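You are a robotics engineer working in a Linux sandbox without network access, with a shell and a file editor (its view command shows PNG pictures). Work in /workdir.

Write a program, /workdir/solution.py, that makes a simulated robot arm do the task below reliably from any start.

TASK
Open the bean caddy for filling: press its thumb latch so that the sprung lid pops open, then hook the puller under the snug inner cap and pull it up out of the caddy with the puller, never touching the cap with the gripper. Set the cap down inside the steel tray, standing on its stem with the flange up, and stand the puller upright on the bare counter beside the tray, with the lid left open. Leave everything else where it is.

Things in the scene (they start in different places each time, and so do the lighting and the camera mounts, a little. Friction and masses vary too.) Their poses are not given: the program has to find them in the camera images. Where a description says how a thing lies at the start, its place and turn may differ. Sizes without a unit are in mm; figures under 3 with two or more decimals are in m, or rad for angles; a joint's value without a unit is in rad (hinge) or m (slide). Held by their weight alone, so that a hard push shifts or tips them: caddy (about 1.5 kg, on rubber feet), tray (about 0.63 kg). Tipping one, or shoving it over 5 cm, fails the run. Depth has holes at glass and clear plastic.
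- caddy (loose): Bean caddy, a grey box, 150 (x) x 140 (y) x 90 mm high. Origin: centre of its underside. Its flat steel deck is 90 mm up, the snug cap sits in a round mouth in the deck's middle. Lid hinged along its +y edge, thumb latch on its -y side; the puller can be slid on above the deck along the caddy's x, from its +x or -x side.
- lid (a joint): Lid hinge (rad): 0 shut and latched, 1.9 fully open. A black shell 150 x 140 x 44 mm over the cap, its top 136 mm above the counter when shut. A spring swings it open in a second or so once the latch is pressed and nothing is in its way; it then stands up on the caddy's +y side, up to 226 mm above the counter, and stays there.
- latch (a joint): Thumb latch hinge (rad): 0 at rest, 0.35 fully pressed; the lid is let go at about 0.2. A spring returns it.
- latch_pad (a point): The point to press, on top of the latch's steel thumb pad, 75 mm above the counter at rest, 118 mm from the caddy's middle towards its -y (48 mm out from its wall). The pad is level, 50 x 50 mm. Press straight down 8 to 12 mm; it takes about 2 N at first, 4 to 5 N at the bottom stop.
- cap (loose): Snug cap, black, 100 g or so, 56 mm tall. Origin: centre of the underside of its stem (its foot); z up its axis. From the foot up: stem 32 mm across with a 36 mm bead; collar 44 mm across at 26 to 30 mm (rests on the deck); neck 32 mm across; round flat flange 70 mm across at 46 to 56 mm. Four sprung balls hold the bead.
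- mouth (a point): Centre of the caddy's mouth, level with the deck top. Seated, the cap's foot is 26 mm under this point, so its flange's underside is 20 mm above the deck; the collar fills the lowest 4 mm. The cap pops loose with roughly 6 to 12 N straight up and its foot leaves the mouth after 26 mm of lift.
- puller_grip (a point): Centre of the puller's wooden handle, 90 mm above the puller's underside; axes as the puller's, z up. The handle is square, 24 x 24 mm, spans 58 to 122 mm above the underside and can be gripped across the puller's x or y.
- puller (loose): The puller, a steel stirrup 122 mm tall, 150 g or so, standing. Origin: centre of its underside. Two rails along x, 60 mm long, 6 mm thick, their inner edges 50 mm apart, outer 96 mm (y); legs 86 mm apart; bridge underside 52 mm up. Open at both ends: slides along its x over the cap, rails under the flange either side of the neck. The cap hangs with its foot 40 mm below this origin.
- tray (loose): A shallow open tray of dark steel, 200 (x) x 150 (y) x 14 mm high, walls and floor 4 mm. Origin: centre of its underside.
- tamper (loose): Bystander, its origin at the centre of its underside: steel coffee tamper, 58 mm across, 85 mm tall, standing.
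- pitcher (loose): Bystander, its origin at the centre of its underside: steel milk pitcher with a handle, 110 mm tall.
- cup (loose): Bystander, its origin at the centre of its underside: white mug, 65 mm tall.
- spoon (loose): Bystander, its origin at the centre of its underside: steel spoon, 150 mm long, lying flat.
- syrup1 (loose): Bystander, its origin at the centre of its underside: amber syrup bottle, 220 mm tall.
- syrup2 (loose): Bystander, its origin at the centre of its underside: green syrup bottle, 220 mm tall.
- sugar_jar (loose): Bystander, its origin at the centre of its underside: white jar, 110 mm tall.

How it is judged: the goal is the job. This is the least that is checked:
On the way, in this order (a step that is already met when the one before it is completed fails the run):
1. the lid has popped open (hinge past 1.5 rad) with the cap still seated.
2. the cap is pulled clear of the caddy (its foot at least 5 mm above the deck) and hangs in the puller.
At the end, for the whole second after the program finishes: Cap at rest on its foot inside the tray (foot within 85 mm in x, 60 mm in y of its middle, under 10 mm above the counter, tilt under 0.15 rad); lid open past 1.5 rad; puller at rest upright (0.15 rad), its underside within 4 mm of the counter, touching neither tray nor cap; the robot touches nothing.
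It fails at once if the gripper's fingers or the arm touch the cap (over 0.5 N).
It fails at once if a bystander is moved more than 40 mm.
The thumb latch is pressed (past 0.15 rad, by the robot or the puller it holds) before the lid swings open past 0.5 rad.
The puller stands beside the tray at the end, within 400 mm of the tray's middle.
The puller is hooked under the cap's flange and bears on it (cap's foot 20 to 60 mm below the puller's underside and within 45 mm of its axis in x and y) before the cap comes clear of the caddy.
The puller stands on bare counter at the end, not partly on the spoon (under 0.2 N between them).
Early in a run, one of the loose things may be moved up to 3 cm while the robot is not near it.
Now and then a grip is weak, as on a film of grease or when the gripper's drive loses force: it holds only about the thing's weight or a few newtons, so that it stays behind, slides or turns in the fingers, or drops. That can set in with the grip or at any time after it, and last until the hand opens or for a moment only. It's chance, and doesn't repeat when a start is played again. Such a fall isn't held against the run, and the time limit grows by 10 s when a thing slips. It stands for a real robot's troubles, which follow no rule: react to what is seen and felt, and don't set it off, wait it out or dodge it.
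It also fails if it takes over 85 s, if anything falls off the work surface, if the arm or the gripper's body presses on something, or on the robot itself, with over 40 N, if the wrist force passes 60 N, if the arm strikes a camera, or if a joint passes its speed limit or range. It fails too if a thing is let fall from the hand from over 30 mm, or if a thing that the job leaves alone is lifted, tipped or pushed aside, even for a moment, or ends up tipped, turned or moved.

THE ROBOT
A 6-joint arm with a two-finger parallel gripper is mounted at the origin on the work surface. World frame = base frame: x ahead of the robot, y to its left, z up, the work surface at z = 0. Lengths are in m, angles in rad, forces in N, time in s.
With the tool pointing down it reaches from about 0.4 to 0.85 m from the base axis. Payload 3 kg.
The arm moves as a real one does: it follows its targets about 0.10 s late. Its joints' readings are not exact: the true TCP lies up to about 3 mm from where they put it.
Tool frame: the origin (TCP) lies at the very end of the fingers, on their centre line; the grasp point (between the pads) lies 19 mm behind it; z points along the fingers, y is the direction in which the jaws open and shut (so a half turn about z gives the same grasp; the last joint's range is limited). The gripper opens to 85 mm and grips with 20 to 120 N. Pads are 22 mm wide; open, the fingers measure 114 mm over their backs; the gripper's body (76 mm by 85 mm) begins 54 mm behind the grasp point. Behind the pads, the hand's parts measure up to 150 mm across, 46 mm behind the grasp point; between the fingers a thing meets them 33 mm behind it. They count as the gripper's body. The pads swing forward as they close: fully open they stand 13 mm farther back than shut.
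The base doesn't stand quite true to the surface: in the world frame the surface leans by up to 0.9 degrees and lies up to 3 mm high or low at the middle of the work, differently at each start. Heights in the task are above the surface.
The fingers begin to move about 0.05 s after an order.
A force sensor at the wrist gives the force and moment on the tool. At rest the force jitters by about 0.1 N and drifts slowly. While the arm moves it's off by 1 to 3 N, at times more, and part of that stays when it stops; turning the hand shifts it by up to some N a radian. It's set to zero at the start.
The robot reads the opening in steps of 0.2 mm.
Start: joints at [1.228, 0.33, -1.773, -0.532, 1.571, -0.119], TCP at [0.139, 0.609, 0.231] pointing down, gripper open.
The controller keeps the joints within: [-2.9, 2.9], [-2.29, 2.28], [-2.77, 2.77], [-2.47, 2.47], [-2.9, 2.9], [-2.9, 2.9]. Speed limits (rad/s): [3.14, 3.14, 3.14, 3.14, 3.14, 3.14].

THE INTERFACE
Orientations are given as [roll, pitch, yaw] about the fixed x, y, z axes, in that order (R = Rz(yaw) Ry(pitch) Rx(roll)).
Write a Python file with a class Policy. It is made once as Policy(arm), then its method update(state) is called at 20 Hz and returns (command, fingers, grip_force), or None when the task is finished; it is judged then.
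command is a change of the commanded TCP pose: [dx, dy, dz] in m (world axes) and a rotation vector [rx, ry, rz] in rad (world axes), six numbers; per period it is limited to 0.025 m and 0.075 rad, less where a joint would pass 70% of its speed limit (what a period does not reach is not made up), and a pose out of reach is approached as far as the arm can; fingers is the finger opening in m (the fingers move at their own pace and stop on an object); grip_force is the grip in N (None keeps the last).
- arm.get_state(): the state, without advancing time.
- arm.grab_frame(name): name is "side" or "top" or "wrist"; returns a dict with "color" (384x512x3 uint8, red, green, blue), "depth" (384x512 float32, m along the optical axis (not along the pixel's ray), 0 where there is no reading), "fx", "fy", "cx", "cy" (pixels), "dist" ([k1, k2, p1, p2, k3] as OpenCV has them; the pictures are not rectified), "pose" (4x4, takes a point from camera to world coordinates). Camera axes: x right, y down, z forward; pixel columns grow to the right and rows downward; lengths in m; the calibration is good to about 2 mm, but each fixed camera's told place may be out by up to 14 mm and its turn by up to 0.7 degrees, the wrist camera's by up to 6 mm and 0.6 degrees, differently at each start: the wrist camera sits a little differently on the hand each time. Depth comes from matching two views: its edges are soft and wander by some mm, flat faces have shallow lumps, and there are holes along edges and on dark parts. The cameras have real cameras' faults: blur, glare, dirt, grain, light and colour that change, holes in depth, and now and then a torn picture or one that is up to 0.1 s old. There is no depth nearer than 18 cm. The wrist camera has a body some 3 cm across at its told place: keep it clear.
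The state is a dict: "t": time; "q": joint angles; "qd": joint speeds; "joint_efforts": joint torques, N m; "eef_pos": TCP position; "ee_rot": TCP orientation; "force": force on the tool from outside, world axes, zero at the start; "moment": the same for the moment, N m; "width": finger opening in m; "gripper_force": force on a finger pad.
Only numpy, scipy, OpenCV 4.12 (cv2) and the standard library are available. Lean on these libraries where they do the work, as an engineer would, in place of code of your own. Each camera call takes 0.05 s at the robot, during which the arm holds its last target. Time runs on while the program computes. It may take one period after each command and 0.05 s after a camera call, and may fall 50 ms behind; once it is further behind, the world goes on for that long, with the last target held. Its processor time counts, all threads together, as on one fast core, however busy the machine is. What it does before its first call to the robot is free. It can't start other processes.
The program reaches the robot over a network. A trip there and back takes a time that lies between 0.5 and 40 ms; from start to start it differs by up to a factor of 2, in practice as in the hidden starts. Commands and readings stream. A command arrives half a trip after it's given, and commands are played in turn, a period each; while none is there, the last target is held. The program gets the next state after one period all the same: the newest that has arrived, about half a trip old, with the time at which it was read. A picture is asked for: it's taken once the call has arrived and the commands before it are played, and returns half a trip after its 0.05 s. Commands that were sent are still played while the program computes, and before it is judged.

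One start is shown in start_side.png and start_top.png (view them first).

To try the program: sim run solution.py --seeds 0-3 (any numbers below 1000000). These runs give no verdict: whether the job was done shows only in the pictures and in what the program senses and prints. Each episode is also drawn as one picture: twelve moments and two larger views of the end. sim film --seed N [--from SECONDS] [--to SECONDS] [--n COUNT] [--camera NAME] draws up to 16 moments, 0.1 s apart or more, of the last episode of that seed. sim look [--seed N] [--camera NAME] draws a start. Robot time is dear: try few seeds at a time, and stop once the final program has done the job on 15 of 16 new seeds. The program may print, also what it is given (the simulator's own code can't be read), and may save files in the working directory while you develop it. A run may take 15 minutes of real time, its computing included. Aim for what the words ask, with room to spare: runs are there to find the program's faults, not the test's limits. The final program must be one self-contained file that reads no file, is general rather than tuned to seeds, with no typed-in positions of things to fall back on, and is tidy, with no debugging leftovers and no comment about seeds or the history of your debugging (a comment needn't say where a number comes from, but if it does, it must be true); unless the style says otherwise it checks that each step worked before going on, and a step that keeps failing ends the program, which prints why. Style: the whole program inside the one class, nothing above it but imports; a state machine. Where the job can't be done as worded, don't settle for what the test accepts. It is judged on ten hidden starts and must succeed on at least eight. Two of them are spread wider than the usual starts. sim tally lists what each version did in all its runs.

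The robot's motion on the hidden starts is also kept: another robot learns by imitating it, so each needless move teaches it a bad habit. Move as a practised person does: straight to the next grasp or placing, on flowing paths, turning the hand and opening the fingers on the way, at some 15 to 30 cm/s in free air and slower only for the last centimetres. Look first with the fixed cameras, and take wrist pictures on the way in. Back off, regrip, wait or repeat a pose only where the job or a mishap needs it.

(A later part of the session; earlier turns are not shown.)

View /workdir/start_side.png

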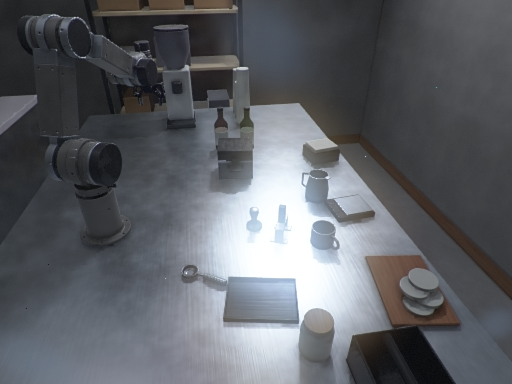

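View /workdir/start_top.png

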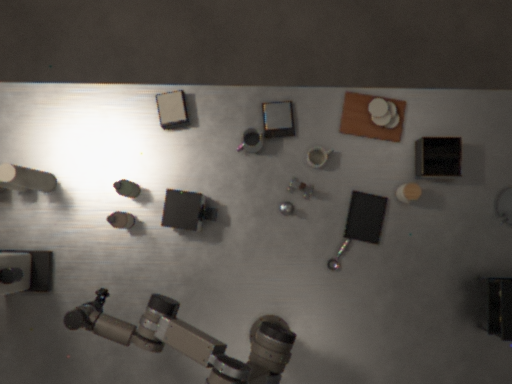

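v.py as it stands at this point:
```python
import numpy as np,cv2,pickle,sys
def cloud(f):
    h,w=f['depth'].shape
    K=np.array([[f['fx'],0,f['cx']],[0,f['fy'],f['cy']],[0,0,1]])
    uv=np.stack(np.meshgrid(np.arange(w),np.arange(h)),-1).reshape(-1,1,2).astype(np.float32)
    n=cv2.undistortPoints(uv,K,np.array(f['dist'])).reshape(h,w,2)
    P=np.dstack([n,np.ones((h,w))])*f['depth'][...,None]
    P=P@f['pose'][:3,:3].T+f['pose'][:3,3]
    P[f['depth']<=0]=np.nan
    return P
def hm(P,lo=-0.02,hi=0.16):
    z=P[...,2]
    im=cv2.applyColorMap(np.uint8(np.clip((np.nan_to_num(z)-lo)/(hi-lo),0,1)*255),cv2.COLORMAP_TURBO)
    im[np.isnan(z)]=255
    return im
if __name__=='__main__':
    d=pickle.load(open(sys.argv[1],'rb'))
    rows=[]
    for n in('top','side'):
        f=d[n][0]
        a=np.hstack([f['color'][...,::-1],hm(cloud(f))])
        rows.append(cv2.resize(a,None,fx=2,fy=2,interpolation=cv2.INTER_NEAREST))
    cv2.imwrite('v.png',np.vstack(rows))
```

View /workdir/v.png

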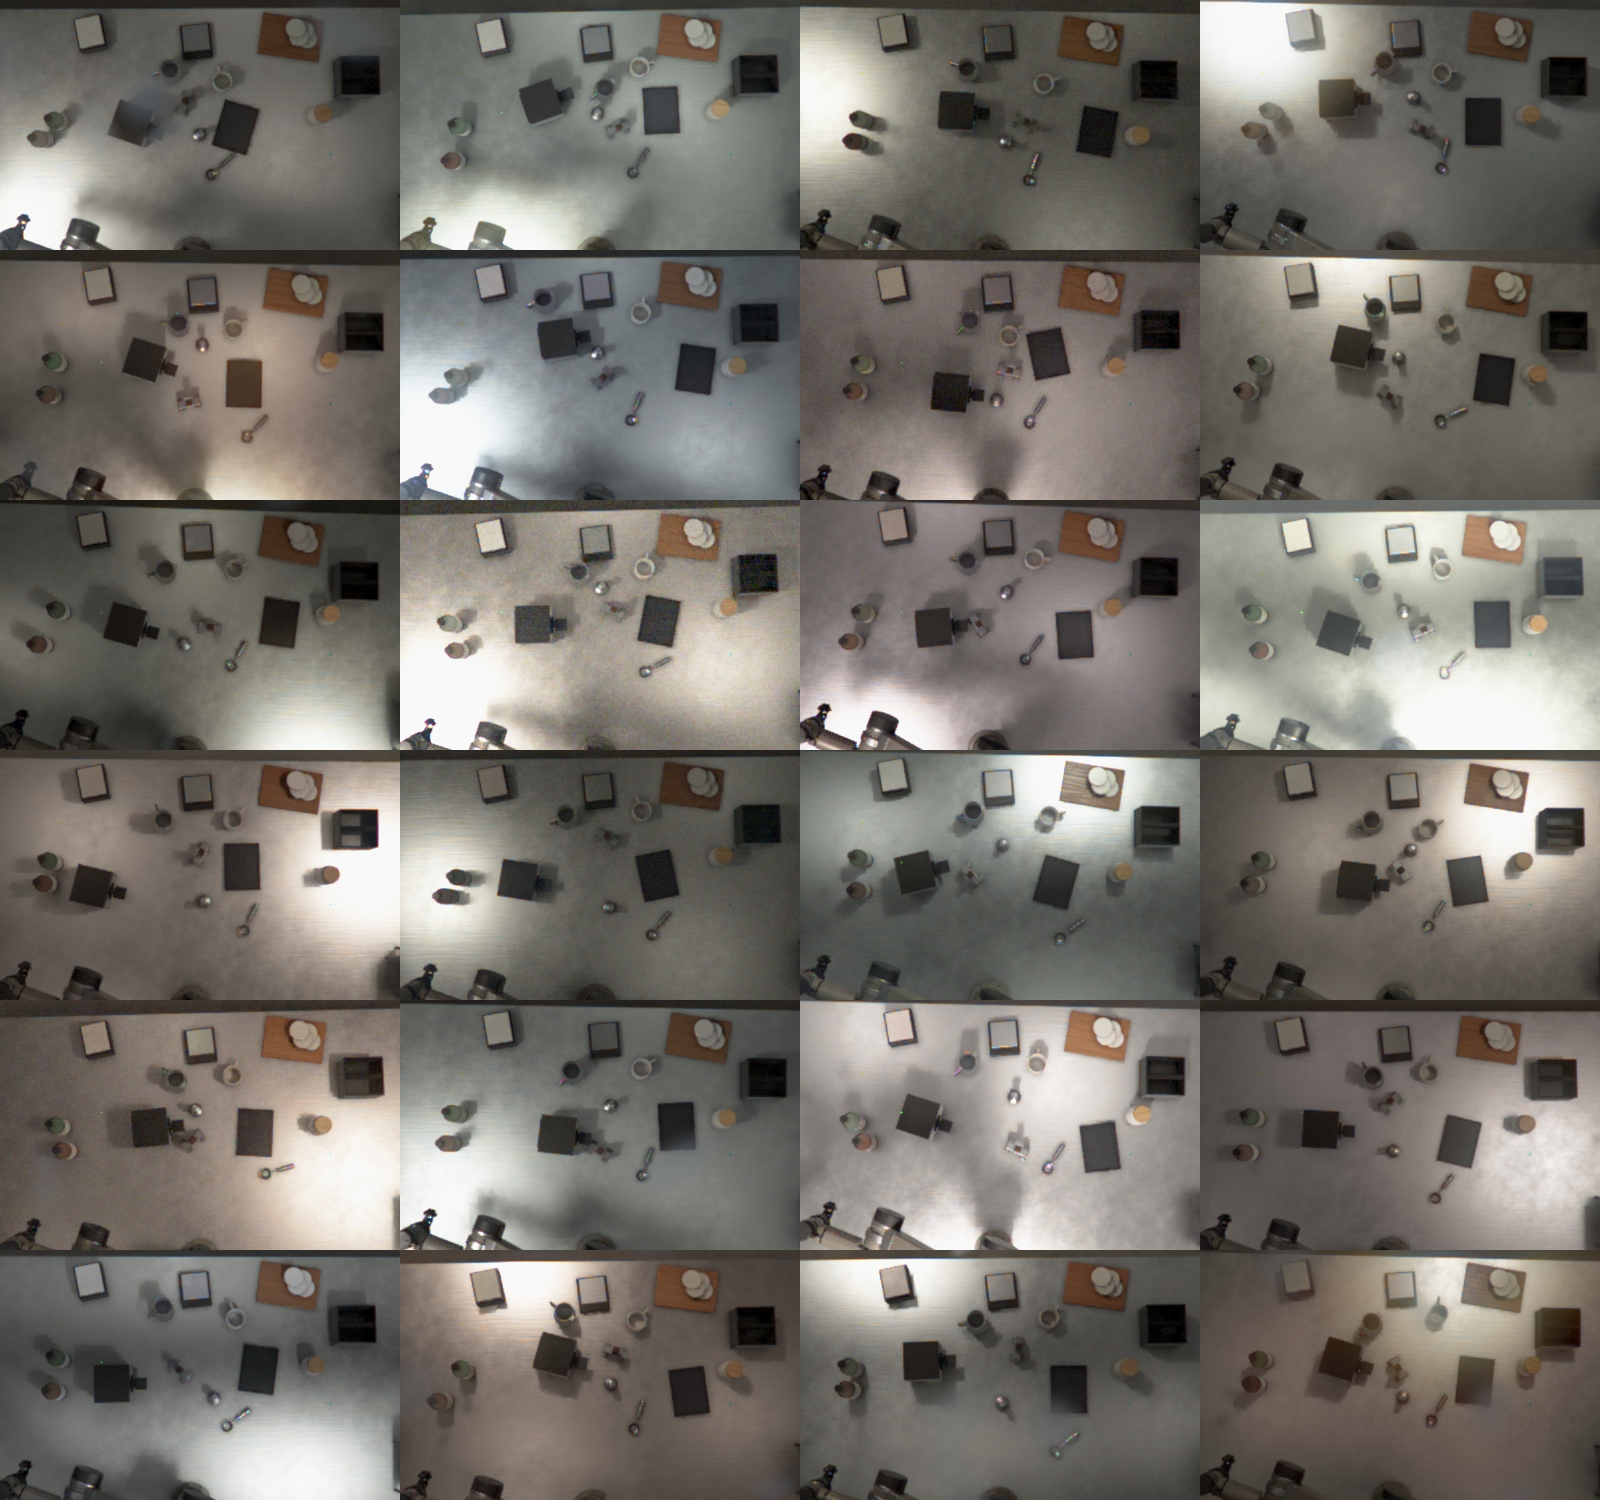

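```bash
cd /workdir; cat > v2.py <<'E'
from v import *
def plane(P):
    Q=P[::4,::4].reshape(-1,3);Q=Q[np.isfinite(Q[:,2])]
    Q=Q[(Q[:,0]>.2)&(Q[:,0]<.9)&(abs(Q[:,1])<.6)]
    A=np.c_[Q[:,:2],np.ones(len(Q))];c=np.array([0,0,np.median(Q[:,2])])
    for t in(.03,.015,.01,.008):
        m=abs(A@c-Q[:,2])<t;c=np.linalg.lstsq(A[m],Q[m,2],rcond=None)[0]
    return c,np.std((A@c-Q[:,2])[m])
rows=[]
for s in range(6):
    d=pickle.load(open(f'data/s{s}.pkl','rb'));r=[]
    for n in('top','side'):
        Ps=[cloud(f) for f in d[n]]
        c,sd=plane(Ps[0]);print(s,n,c.round(4),sd.round(4),np.nanmedian(abs(Ps[0]-Ps[1])[200:280,200:300,2]).round(4))
        P=np.vstack([p.reshape(-1,3) for p in Ps]);P=P[np.isfinite(P[:,2])]
        h=P[:,2]-P[:,:2]@c[:2]-c[2]
        i=((.9-P[:,0])/.005).astype(int);j=((.45-P[:,1])/.005).astype(int)
        m=(i>=0)&(i<120)&(j>=0)&(j<190)
        H=np.full((120,190),-1.);np.maximum.at(H,(i[m],j[m]),h[m]);H[H<-.5]=np.nan
        r.append(cv2.resize(hm(np.dstack([H]*3)),None,fx=2.6,fy=2.6,interpolation=0))
    rows.append(np.hstack(r))
cv2.imwrite('v.png',np.vstack([np.hstack(rows[i:i+2]) for i in(0,2,4)]))
E
python3 v2.py
```

View /workdir/v.png

```text
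0 top [-0.0023  0.0088  0.0113] 0.0044 0.007
0 side [-0.0093  0.0143  0.0038] 0.0027 0.0021
1 top [-0.0149  0.0086  0.0102] 0.0044 0.0073
1 side [-0.0146 -0.0033  0.0001] 0.0029 0.0022
2 top [0.007  0.0126 0.0071] 0.0043 0.007
2 side [ 0.0126  0.0147 -0.0039] 0.0027 0.0022
3 top [ 0.014  -0.0055 -0.0025] 0.0043 0.0068
3 side [ 0.0195 -0.0071 -0.0243] 0.0028 0.0022
4 top [-0.0125 -0.0034  0.0012] 0.0043 0.0073
4 side [-0.0128  0.003   0.0085] 0.0029 0.0023
5 top [-0.0021  0.011  -0.0007] 0.0043 0.0069
5 side [0.0043 0.0185 0.0046] 0.003 0.0021
```

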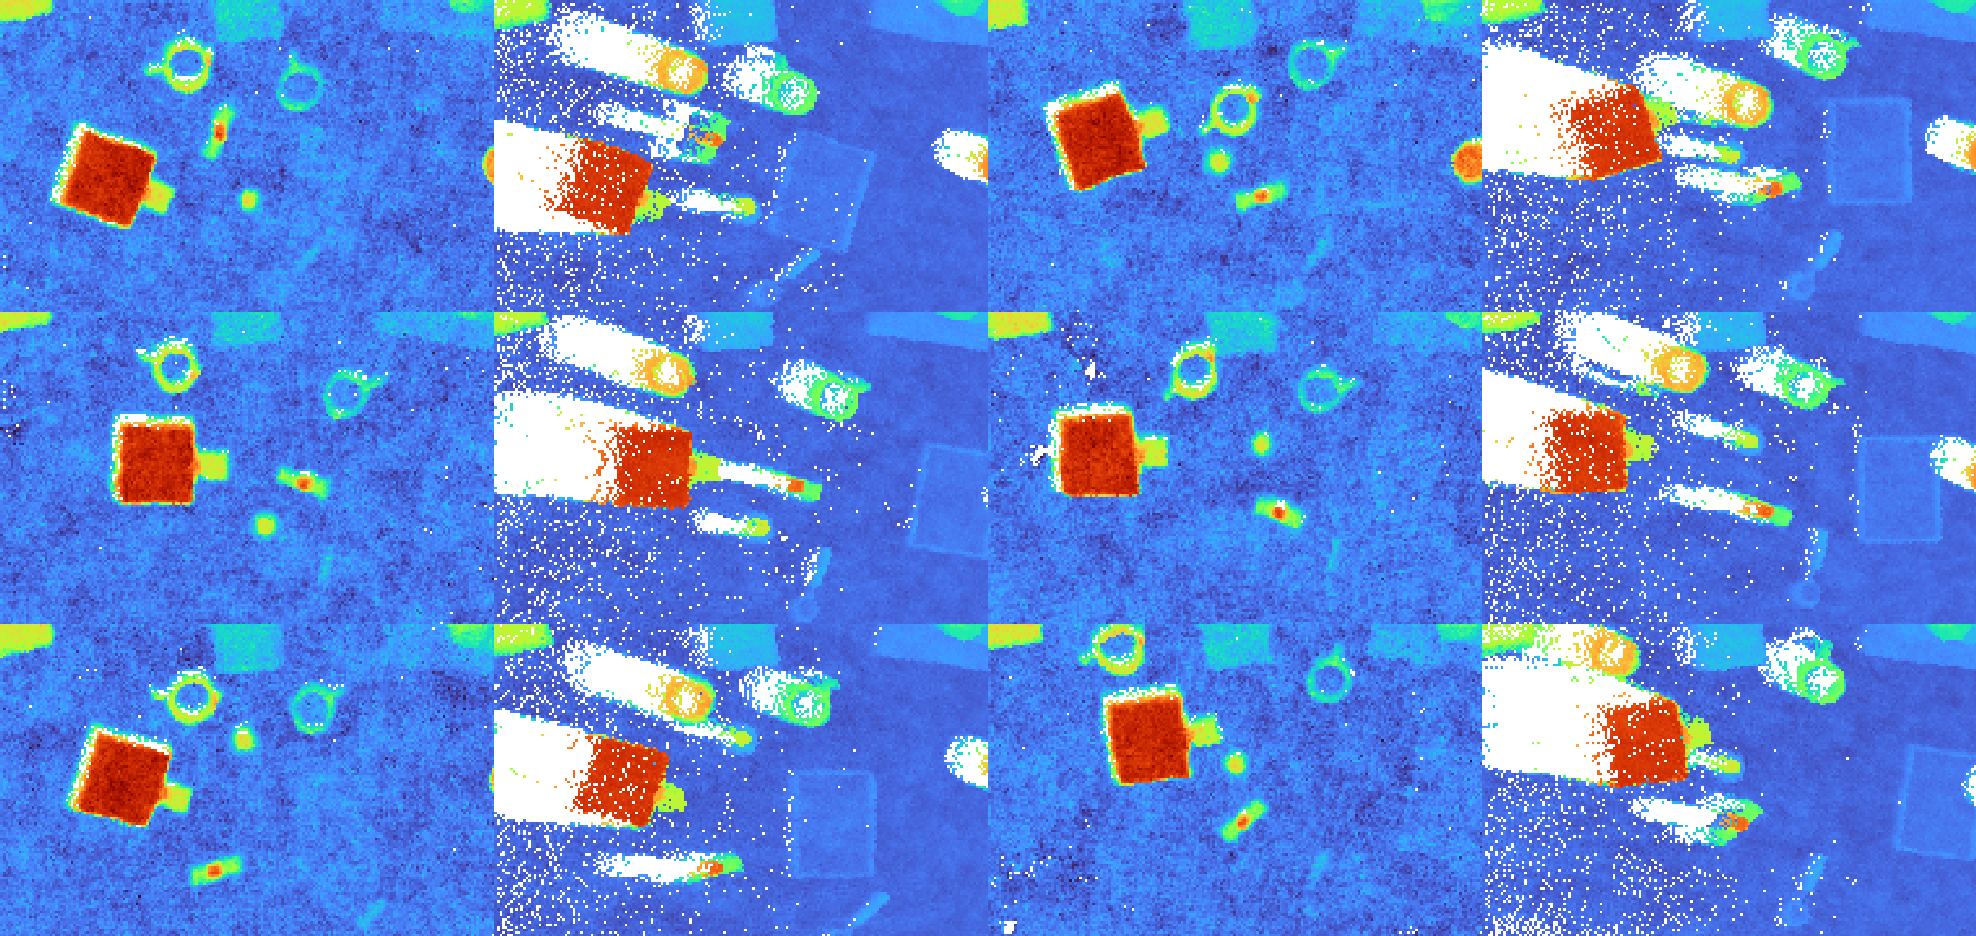

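```bash
cd /workdir; cat > ex.py <<'E'
import numpy as np, pickle
from scipy.spatial.transform import Rotation as R
class Policy:
    def __init__(s, arm):
        s.arm=arm; s.g=None; s.fr=[]; s.log=[]; s.w=.085
    def update(s, st):
        s.st=st
        if s.g is None:
            s.c=np.r_[st['eef_pos'],st['ee_rot'][2]]; s.g=s.run()
        s.log.append((dict(st),s.c.copy()))
        try: d=next(s.g)
        except StopIteration:
            pickle.dump((s.fr,s.log),open('/workdir/data/ex.pkl','wb'));return None
        s.c+=d
        return np.r_[d[:3],0,0,d[3]],s.w,60
    def go(s,t,T,shots=()):
        d=np.array(t)-s.c;n=int(T*20);u=np.linspace(0,1,n+1);p=np.diff(u*u*(3-2*u))
        for i,k in enumerate(p):
            if i in shots: s.shot()
            yield d*k
    def shot(s):
        f=s.arm.grab_frame('wrist');f['st']=s.st;f['st2']=s.arm.get_state();s.fr.append(f)
    def look(s):
        for i in range(6): yield np.zeros(4)
        s.shot()
    def run(s):
        s.w=0
        yield from s.go([.52,.13,.27,-1.87],3.4,(58,))
        yield from s.look()
        yield from s.go([.52,.13,.17,-1.87],1)
        yield from s.look()
        s.w=.085
        yield from s.go([.646,.03,.25,-1.87],1)
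        yield from s.look()
        yield from s.go([.646,.03,.2,-1.87],1)
        yield from s.look()
        yield from s.go([.646,.03,.16,-1.87],1)
        yield from s.look()
        s.w=.024
        yield from s.go([.55,-.2,.25,-.3],2)
        yield from s.look()
        yield from s.go([.55,-.2,.17,-.3],1)
        yield from s.look()
E
sim run ex.py --seeds 0-0; cat > v3.py <<'E'
from v import *
np.set_printoptions(precision=4,suppress=True,linewidth=200)
fr,log=pickle.load(open('data/ex.pkl','rb'))
t=[np.hstack([f['color'][...,::-1],hm(cloud(f))]) for f in fr]
cv2.imwrite('v.png',np.vstack([np.hstack(t[i:i+2]) for i in range(0,8,2)]))
from scipy.spatial.transform import Rotation as R
for f in fr:
    for k in('st','st2'):
        s=f[k];Rm=R.from_euler('xyz',s['ee_rot']).as_matrix();print(round(s['t'],3),Rm.T@(f['pose'][:3,3]-s['eef_pos']),end=' ')
    print(f.keys())
for s,c in log[::5]: print(round(s['t'],3),s['eef_pos']-c[:3],s['ee_rot'],round(c[3],3),s['force'].round(2),s['width'],round(s['gripper_force'],1))
E
python3 v3.py
```

View /workdir/v.png

```text
seed 0: ran (14.5 s)
  peaks (forces smoothed over 0.04 s; joint_speed as a share of its limit): {'wrist_N': 1.48, 'joint_speed': 0.47}
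seed 0 drawn, picture: /workdir/pics/film_7_0.png
1 run
2.883 [ 0.0849  0.0011 -0.1429] 2.967 [ 0.0755  0.0041 -0.142 ] dict_keys(['color', 'depth', 'fx', 'fy', 'cx', 'cy', 'dist', 'pose', 'st', 'st2'])
3.767 [ 0.0809  0.0022 -0.1425] 3.858 [ 0.081   0.0023 -0.1425] dict_keys(['color', 'depth', 'fx', 'fy', 'cx', 'cy', 'dist', 'pose', 'st', 'st2'])
5.158 [ 0.081   0.0023 -0.1425] 5.242 [ 0.0809  0.0022 -0.1426] dict_keys(['color', 'depth', 'fx', 'fy', 'cx', 'cy', 'dist', 'pose', 'st', 'st2'])
6.542 [ 0.0809  0.0022 -0.1426] 6.633 [ 0.0809  0.0023 -0.1424] dict_keys(['color', 'depth', 'fx', 'fy', 'cx', 'cy', 'dist', 'pose', 'st', 'st2'])
7.933 [ 0.0809  0.0022 -0.1425] 8.017 [ 0.0809  0.0022 -0.1425] dict_keys(['color', 'depth', 'fx', 'fy', 'cx', 'cy', 'dist', 'pose', 'st', 'st2'])
9.317 [ 0.0809  0.0022 -0.1425] 9.408 [ 0.0809  0.0022 -0.1425] dict_keys(['color', 'depth', 'fx', 'fy', 'cx', 'cy', 'dist', 'pose', 'st', 'st2'])
11.708 [ 0.0809  0.0018 -0.1418] 11.792 [ 0.0809  0.001  -0.1408] dict_keys(['color', 'depth', 'fx', 'fy', 'cx', 'cy', 'dist', 'pose', 'st', 'st2'])
13.092 [ 0.0809  0.0022 -0.1424] 13.183 [ 0.081   0.0022 -0.1426] dict_keys(['color', 'depth', 'fx', 'fy', 'cx', 'cy', 'dist', 'pose', 'st', 'st2'])
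0.0 [0. 0. 0.] [-3.1414  0.0011  1.3471] 1.347 [0. 0. 0.] 0.085456 0.0
0.233 [-0.0058  0.0067  0.    ] [-3.1415  0.0005  1.3373] 1.297 [-1.13  0.46 -0.13] 0.063896 0.0
0.483 [-0.0104  0.012  -0.0009] [-3.1415  0.0023  1.2387] 1.159 [ 0.11  0.2  -0.18] 0.02548 0.0
0.733 [-0.0144  0.0173 -0.0012] [3.1414 0.0022 1.0612] 0.946 [-0.53 -0.15 -0.3 ] 0.0 0.0
0.983 [-0.0175  0.0214 -0.0014] [3.1411 0.002  0.818 ] 0.676 [-0.22 -0.45 -0.89] 0.0 0.0
1.233 [-0.0196  0.0246 -0.0014] [3.1411 0.001  0.5242] 0.362 [ 0.6  -0.06 -0.38] 0.0 0.0
1.483 [-0.0197  0.028   0.0005] [-3.1369 -0.0059  0.1951] 0.021 [ 1.03 -0.36  0.29] 0.0 0.0
1.733 [-0.0199  0.0286  0.0006] [-3.1354 -0.005  -0.1538] -0.332 [ 1.69 -0.44 -0.18] 0.0 0.0
1.983 [-0.0192  0.028   0.0006] [-3.1345 -0.0036 -0.5074] -0.683 [ 0.78 -1.98 -0.09] 0.0 0.0
2.233 [-0.0204  0.0249 -0.003 ] [-3.141  -0.0002 -0.8501] -1.015 [ 0.34 -1.55  0.17] 0.0 0.0
2.483 [-0.0187  0.0222  0.0003] [-3.1346 -0.0004 -1.1667] -1.313 [-0.2  -2.58 -0.48] 0.0 0.0
2.733 [-0.0156  0.0184  0.0008] [-3.1345  0.0008 -1.442 ] -1.562 [ 0.54 -1.89 -1.26] 0.0 0.0
3.067 [-0.0091  0.0103  0.0013] [-3.1359  0.0016 -1.6794] -1.747 [-0.64 -1.94 -0.24] 0.0 0.0
3.317 [-0.0061  0.0072  0.0012] [-3.1373  0.0017 -1.8072] -1.852 [-0.23 -3.35 -0.22] 0.0 0.0
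3.567 [-0.0006  0.0007  0.001 ] [-3.1401  0.0007 -1.8673] -1.87 [-0.73 -2.59 -0.15] 0.0 0.0
3.908 [0.     0.0003 0.0013] [-3.1414  0.0001 -1.8699] -1.87 [-0.77 -2.16 -0.37] 0.0 0.0
4.158 [0.0016 0.0004 0.016 ] [-3.1396  0.0009 -1.87  ] -1.87 [-0.37 -3.11  0.6 ] 0.0 0.0
4.408 [0.0014 0.0004 0.0207] [-3.1407  0.0003 -1.87  ] -1.87 [-1.22 -1.7   0.09] 0.0 0.0
4.658 [0.0015 0.0004 0.0165] [-3.141   0.0002 -1.87  ] -1.87 [-0.46 -2.79 -0.43] 0.0 0.0
4.908 [0.0013 0.0004 0.0037] [-3.1412  0.0002 -1.87  ] -1.87 [-0.34 -2.43 -0.58] 0.0 0.0
5.158 [0.0005 0.0003 0.0009] [-3.1413  0.0001 -1.87  ] -1.87 [-1.03 -2.5  -0.29] 0.0 0.0
5.492 [-0.015   0.0108 -0.0096] [-3.1416  0.     -1.8755] -1.87 [-1.51 -2.28 -0.19] 0.023323999999999998 0.0
5.742 [-0.0236  0.0182 -0.0153] [-3.1415  0.0001 -1.8743] -1.87 [-0.57 -2.55  0.63] 0.060564 0.0
5.992 [-0.0209  0.0161 -0.0137] [-3.1413  0.0001 -1.8746] -1.87 [ 0.31 -1.73  0.37] 0.085064 0.0
6.242 [-0.0066  0.0046 -0.0048] [-3.1413  0.0001 -1.875 ] -1.87 [-0.71 -2.85  0.26] 0.085064 0.0
6.492 [-0.0004 -0.0002 -0.0003] [ 3.1414 -0.     -1.8724] -1.87 [-0.71 -2.26 -0.11] 0.085064 0.0
6.833 [-0.0001 -0.0002  0.0048] [ 3.1405 -0.0002 -1.8711] -1.87 [-0.75 -2.24  0.19] 0.085064 0.0
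7.083 [ 0.0011 -0.0003  0.0107] [-3.1404  0.0003 -1.8709] -1.87 [-0.61 -2.21  0.23] 0.085064 0.0
7.333 [ 0.0004 -0.0002  0.0092] [-3.1416  0.     -1.8708] -1.87 [-0.54 -2.68 -0.23] 0.085064 0.0
7.583 [ 0.0001 -0.0002  0.0042] [ 3.1414 -0.     -1.8707] -1.87 [-0.15 -2.19 -0.44] 0.085064 0.0
7.833 [ 0.0001 -0.0002  0.0005] [ 3.1416  0.     -1.8707] -1.87 [-0.48 -2.09 -0.01] 0.085064 0.0
8.167 [-0.     -0.0002  0.0028] [ 3.1414 -0.0001 -1.8708] -1.87 [-0.76 -2.14 -0.38] 0.085064 0.0
8.417 [ 0.0001 -0.0002  0.007 ] [-3.1415  0.0001 -1.8707] -1.87 [-0.96 -2.4   0.38] 0.085064 0.0
8.667 [ 0.0001 -0.0002  0.0075] [ 3.1414 -0.     -1.8707] -1.87 [-0.8  -2.76 -0.36] 0.085064 0.0
8.917 [ 0.0001 -0.0002  0.0045] [ 3.1415 -0.     -1.8707] -1.87 [-0.87 -2.39  0.17] 0.085064 0.0
9.167 [ 0.0001 -0.0002  0.0005] [ 3.1415  0.     -1.8707] -1.87 [-0.85 -2.56 -0.05] 0.085064 0.0
9.508 [ 0.0008  0.0014 -0.0001] [-3.1415  0.     -1.8707] -1.859 [-0.81 -2.5  -0.17] 0.083692 0.0
9.758 [ 0.0039  0.0151 -0.0081] [ 3.1365 -0.0008 -1.8041] -1.743 [-0.13 -2.07 -0.27] 0.048608 0.0
10.008 [ 0.0081  0.0217 -0.0094] [-3.1413  0.     -1.6353] -1.531 [-1.01 -1.33 -1.26] 0.023912 0.0
10.258 [ 0.0102  0.0252 -0.0107] [-3.1412 -0.0001 -1.3902] -1.26 [-1.12 -1.99 -0.8 ] 0.023912 0.0
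10.508 [ 0.0111  0.026  -0.0109] [-3.1412 -0.0004 -1.1048] -0.968 [ 0.46 -2.87  0.36] 0.023912 0.0
10.758 [ 0.0108  0.024  -0.0101] [-3.1413 -0.0006 -0.8158] -0.69 [-0.26 -2.83  1.04] 0.023912 0.0
11.008 [ 0.008   0.02   -0.0102] [ 3.1411  0.0029 -0.5601] -0.463 [ 0.8  -2.17  0.02] 0.023912 0.0
11.258 [ 0.0033  0.0138 -0.0104] [-3.1409  0.0089 -0.3744] -0.325 [ 0.31 -2.28  0.28] 0.023912 0.0
11.508 [ 0.0001  0.0052 -0.0063] [-3.1402  0.0081 -0.2964] -0.3 [ 0.88 -1.53 -0.77] 0.023912 0.0
11.842 [ 0.0001  0.001  -0.    ] [-3.1414  0.0012 -0.2988] -0.3 [ 0.97 -1.66 -0.14] 0.023912 0.0
12.092 [ 0.0017 -0.0005  0.0172] [ 3.1401 -0.0086 -0.2998] -0.3 [ 1.55 -1.36  1.51] 0.023912 0.0
12.342 [ 0.0011 -0.0003  0.0189] [ 3.1407 -0.005  -0.3001] -0.3 [ 0.9  -0.99  0.41] 0.023912 0.0
12.592 [ 0.0012 -0.0004  0.0157] [ 3.1408 -0.0047 -0.3   ] -0.3 [ 0.77 -0.94 -0.17] 0.023912 0.0
12.842 [ 0.0007 -0.0001  0.004 ] [ 3.1412 -0.0024 -0.3   ] -0.3 [ 0.74 -1.43 -0.25] 0.023912 0.0
13.092 [0.0003 0.0001 0.0011] [ 3.1414 -0.0008 -0.3   ] -0.3 [ 1.07 -1.54  0.12] 0.023912 0.0
```

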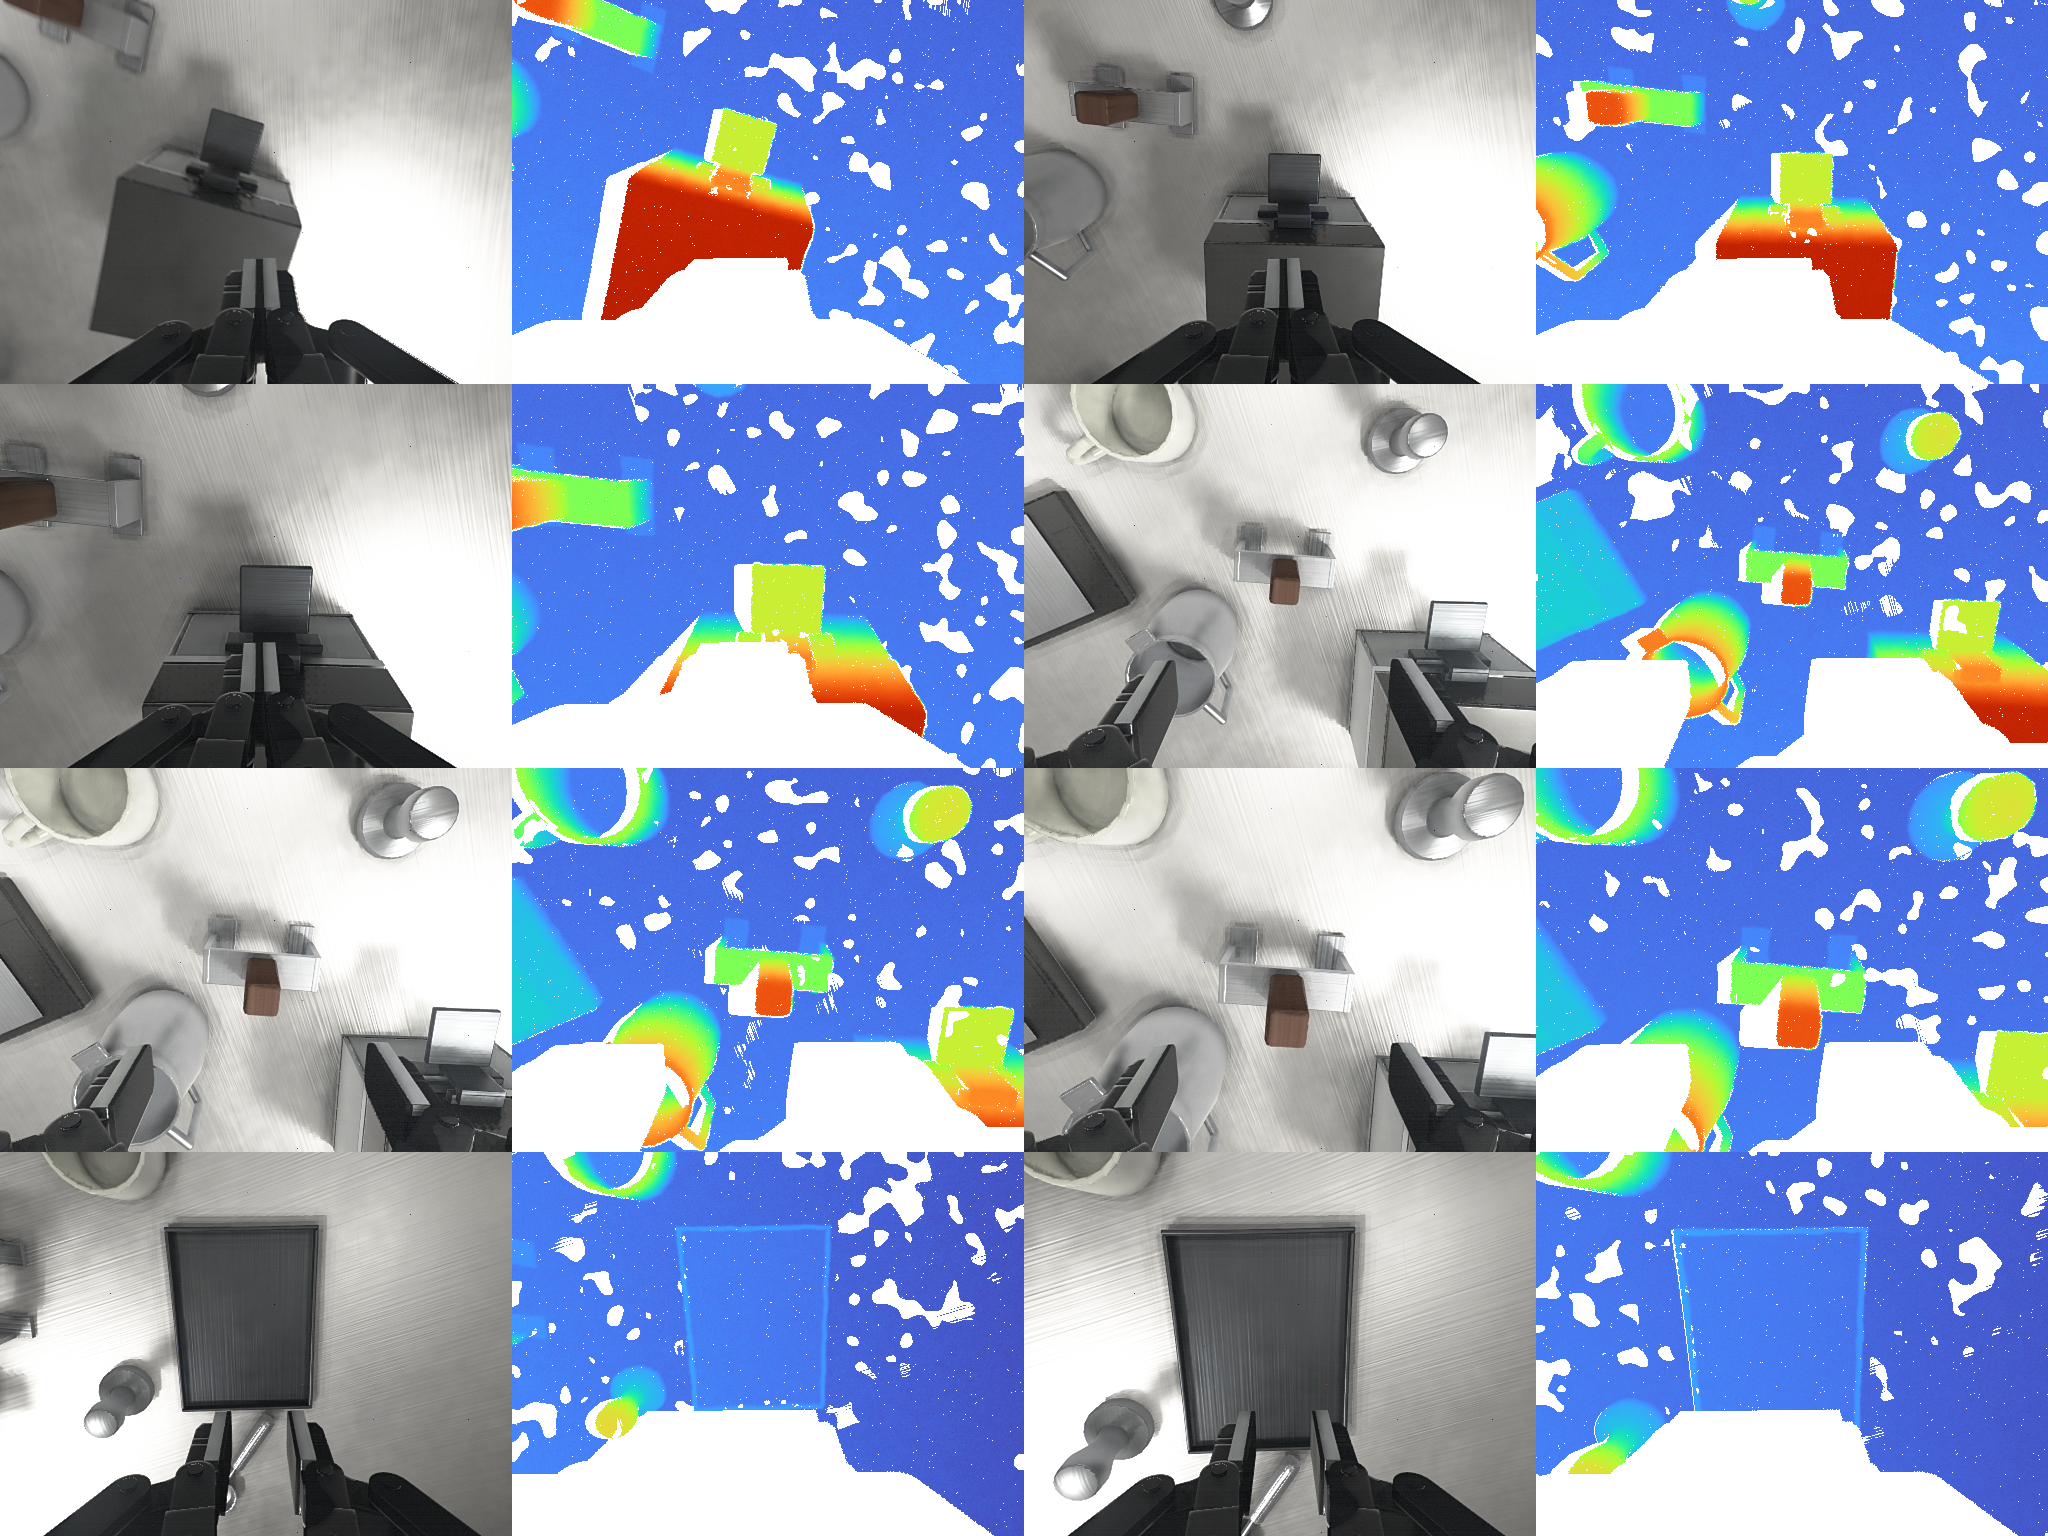

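```bash
cd /workdir; cat > v4.py <<'E'
from v import *
np.set_printoptions(precision=4,suppress=True,linewidth=200)
fr,log=pickle.load(open('data/ex.pkl','rb'))
def plane(P):
    Q=P[::4,::4].reshape(-1,3);Q=Q[np.isfinite(Q[:,2])]
    A=np.c_[Q[:,:2],np.ones(len(Q))];c=np.array([0,0,np.percentile(Q[:,2],25)])
    for t in(.02,.01,.005,.003,.003):
        m=abs(A@c-Q[:,2])<t;c=np.linalg.lstsq(A[m],Q[m,2],rcond=None)[0]
    return c,np.std((A@c-Q[:,2])[m])
def rect(P,h,z,c,r):
    m=(abs(h-z)<.004)&(np.hypot(P[...,0]-c[0],P[...,1]-c[1])<r)
    m=cv2.morphologyEx(m.astype('u1'),cv2.MORPH_OPEN,np.ones((3,3)))>0
    if m.sum()<20:return
    q=P[m];(x,y),(a,b),t=cv2.minAreaRect(np.float32(q[:,:2]*1000))
    return np.array([x,y,a,b,t,np.median(h[m])*1000,np.median(q[:,2])*1000]).round(1)
ims=[]
for f in fr:
    P=cloud(f);c,sd=plane(P);h=P[...,2]-P[...,:2]@c[:2]-c[2]
    print(c,round(sd,4),'z@.55,0',round(c@[.55,0,1],4))
    print('   pad',rect(P,h,.075,(.52,.11),.042),'\n   bridge',rect(P,h,.059,(.64,.01),.07),'\n   top',rect(P,h,.122,(.64,.01),.04))
    ims.append(hm(np.dstack([h]*3),-.006,.016))
cv2.imwrite('v.png',np.vstack([np.hstack(ims[:4]),np.hstack(ims[4:]),np.hstack([cv2.resize(fr[i]['color'][r:r+128,171:341,::-1],(512,384),interpolation=2) for i,r in((1,230),(2,230),(5,150),(7,230))])]))
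E
python3 v4.py
```

View /workdir/v.png

```text
[ 0.0071  0.0185 -0.001 ] 0.0009 z@.55,0 0.003
   pad [511.6 139.1  33.6  46.4  71.9  75.2  80.5] 
   bridge [616.1  48.2  29.2  44.3  67.1  57.9  62.2] 
   top [639.3  44.9  22.4   9.5   2.  121.3 125.7]
[ 0.0082  0.0164 -0.0011] 0.0009 z@.55,0 0.0034
   pad [511.7 138.4  34.   47.3  72.7  75.2  80.5] 
   bridge [641.1  37.4  29.4  96.1  68.3  57.8  62.5] 
   top [639.8  36.2  23.6  23.2  69.7 121.6 126.4]
[ 0.0083  0.0163 -0.0011] 0.0008 z@.55,0 0.0034
   pad [511.  138.1  36.1  47.3  71.8  75.2  80.5] 
   bridge [627.4  41.6  30.1  69.3  67.9  57.9  62.6] 
   top None
[ 0.0095  0.0163 -0.0024] 0.0009 z@.55,0 0.0029
   pad [511.3 137.2  37.3  48.1  71.3  75.1  79.8] 
   bridge [649.5  47.8  30.3  95.3  68.3  57.8  62.4] 
   top [647.3  42.   14.2  22.1  73.2 121.6 126.1]
[ 0.0094  0.0164 -0.0023] 0.0008 z@.55,0 0.0029
   pad [510.6 136.6  38.9  48.8  72.3  75.1  79.8] 
   bridge [648.8  47.7  31.   95.9  68.1  57.8  62.3] 
   top [646.8  41.8  14.9  22.8  70.  121.6 126.1]
[ 0.0094  0.0163 -0.0023] 0.0007 z@.55,0 0.0029
   pad [516.7 134.4  39.1  35.   72.9  75.1  79.9] 
   bridge [648.2  47.2  30.9  95.9  68.2  57.8  62.4] 
   top [646.3  41.5  15.8  23.2  72.  121.6 126.1]
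[0.0025 0.0236 0.006 ] 0.001 z@.55,0 0.0074
   pad None 
   bridge None 
   top None
[0.0024 0.0241 0.0063] 0.0011 z@.55,0 0.0076
   pad None 
   bridge None 
   top None
```

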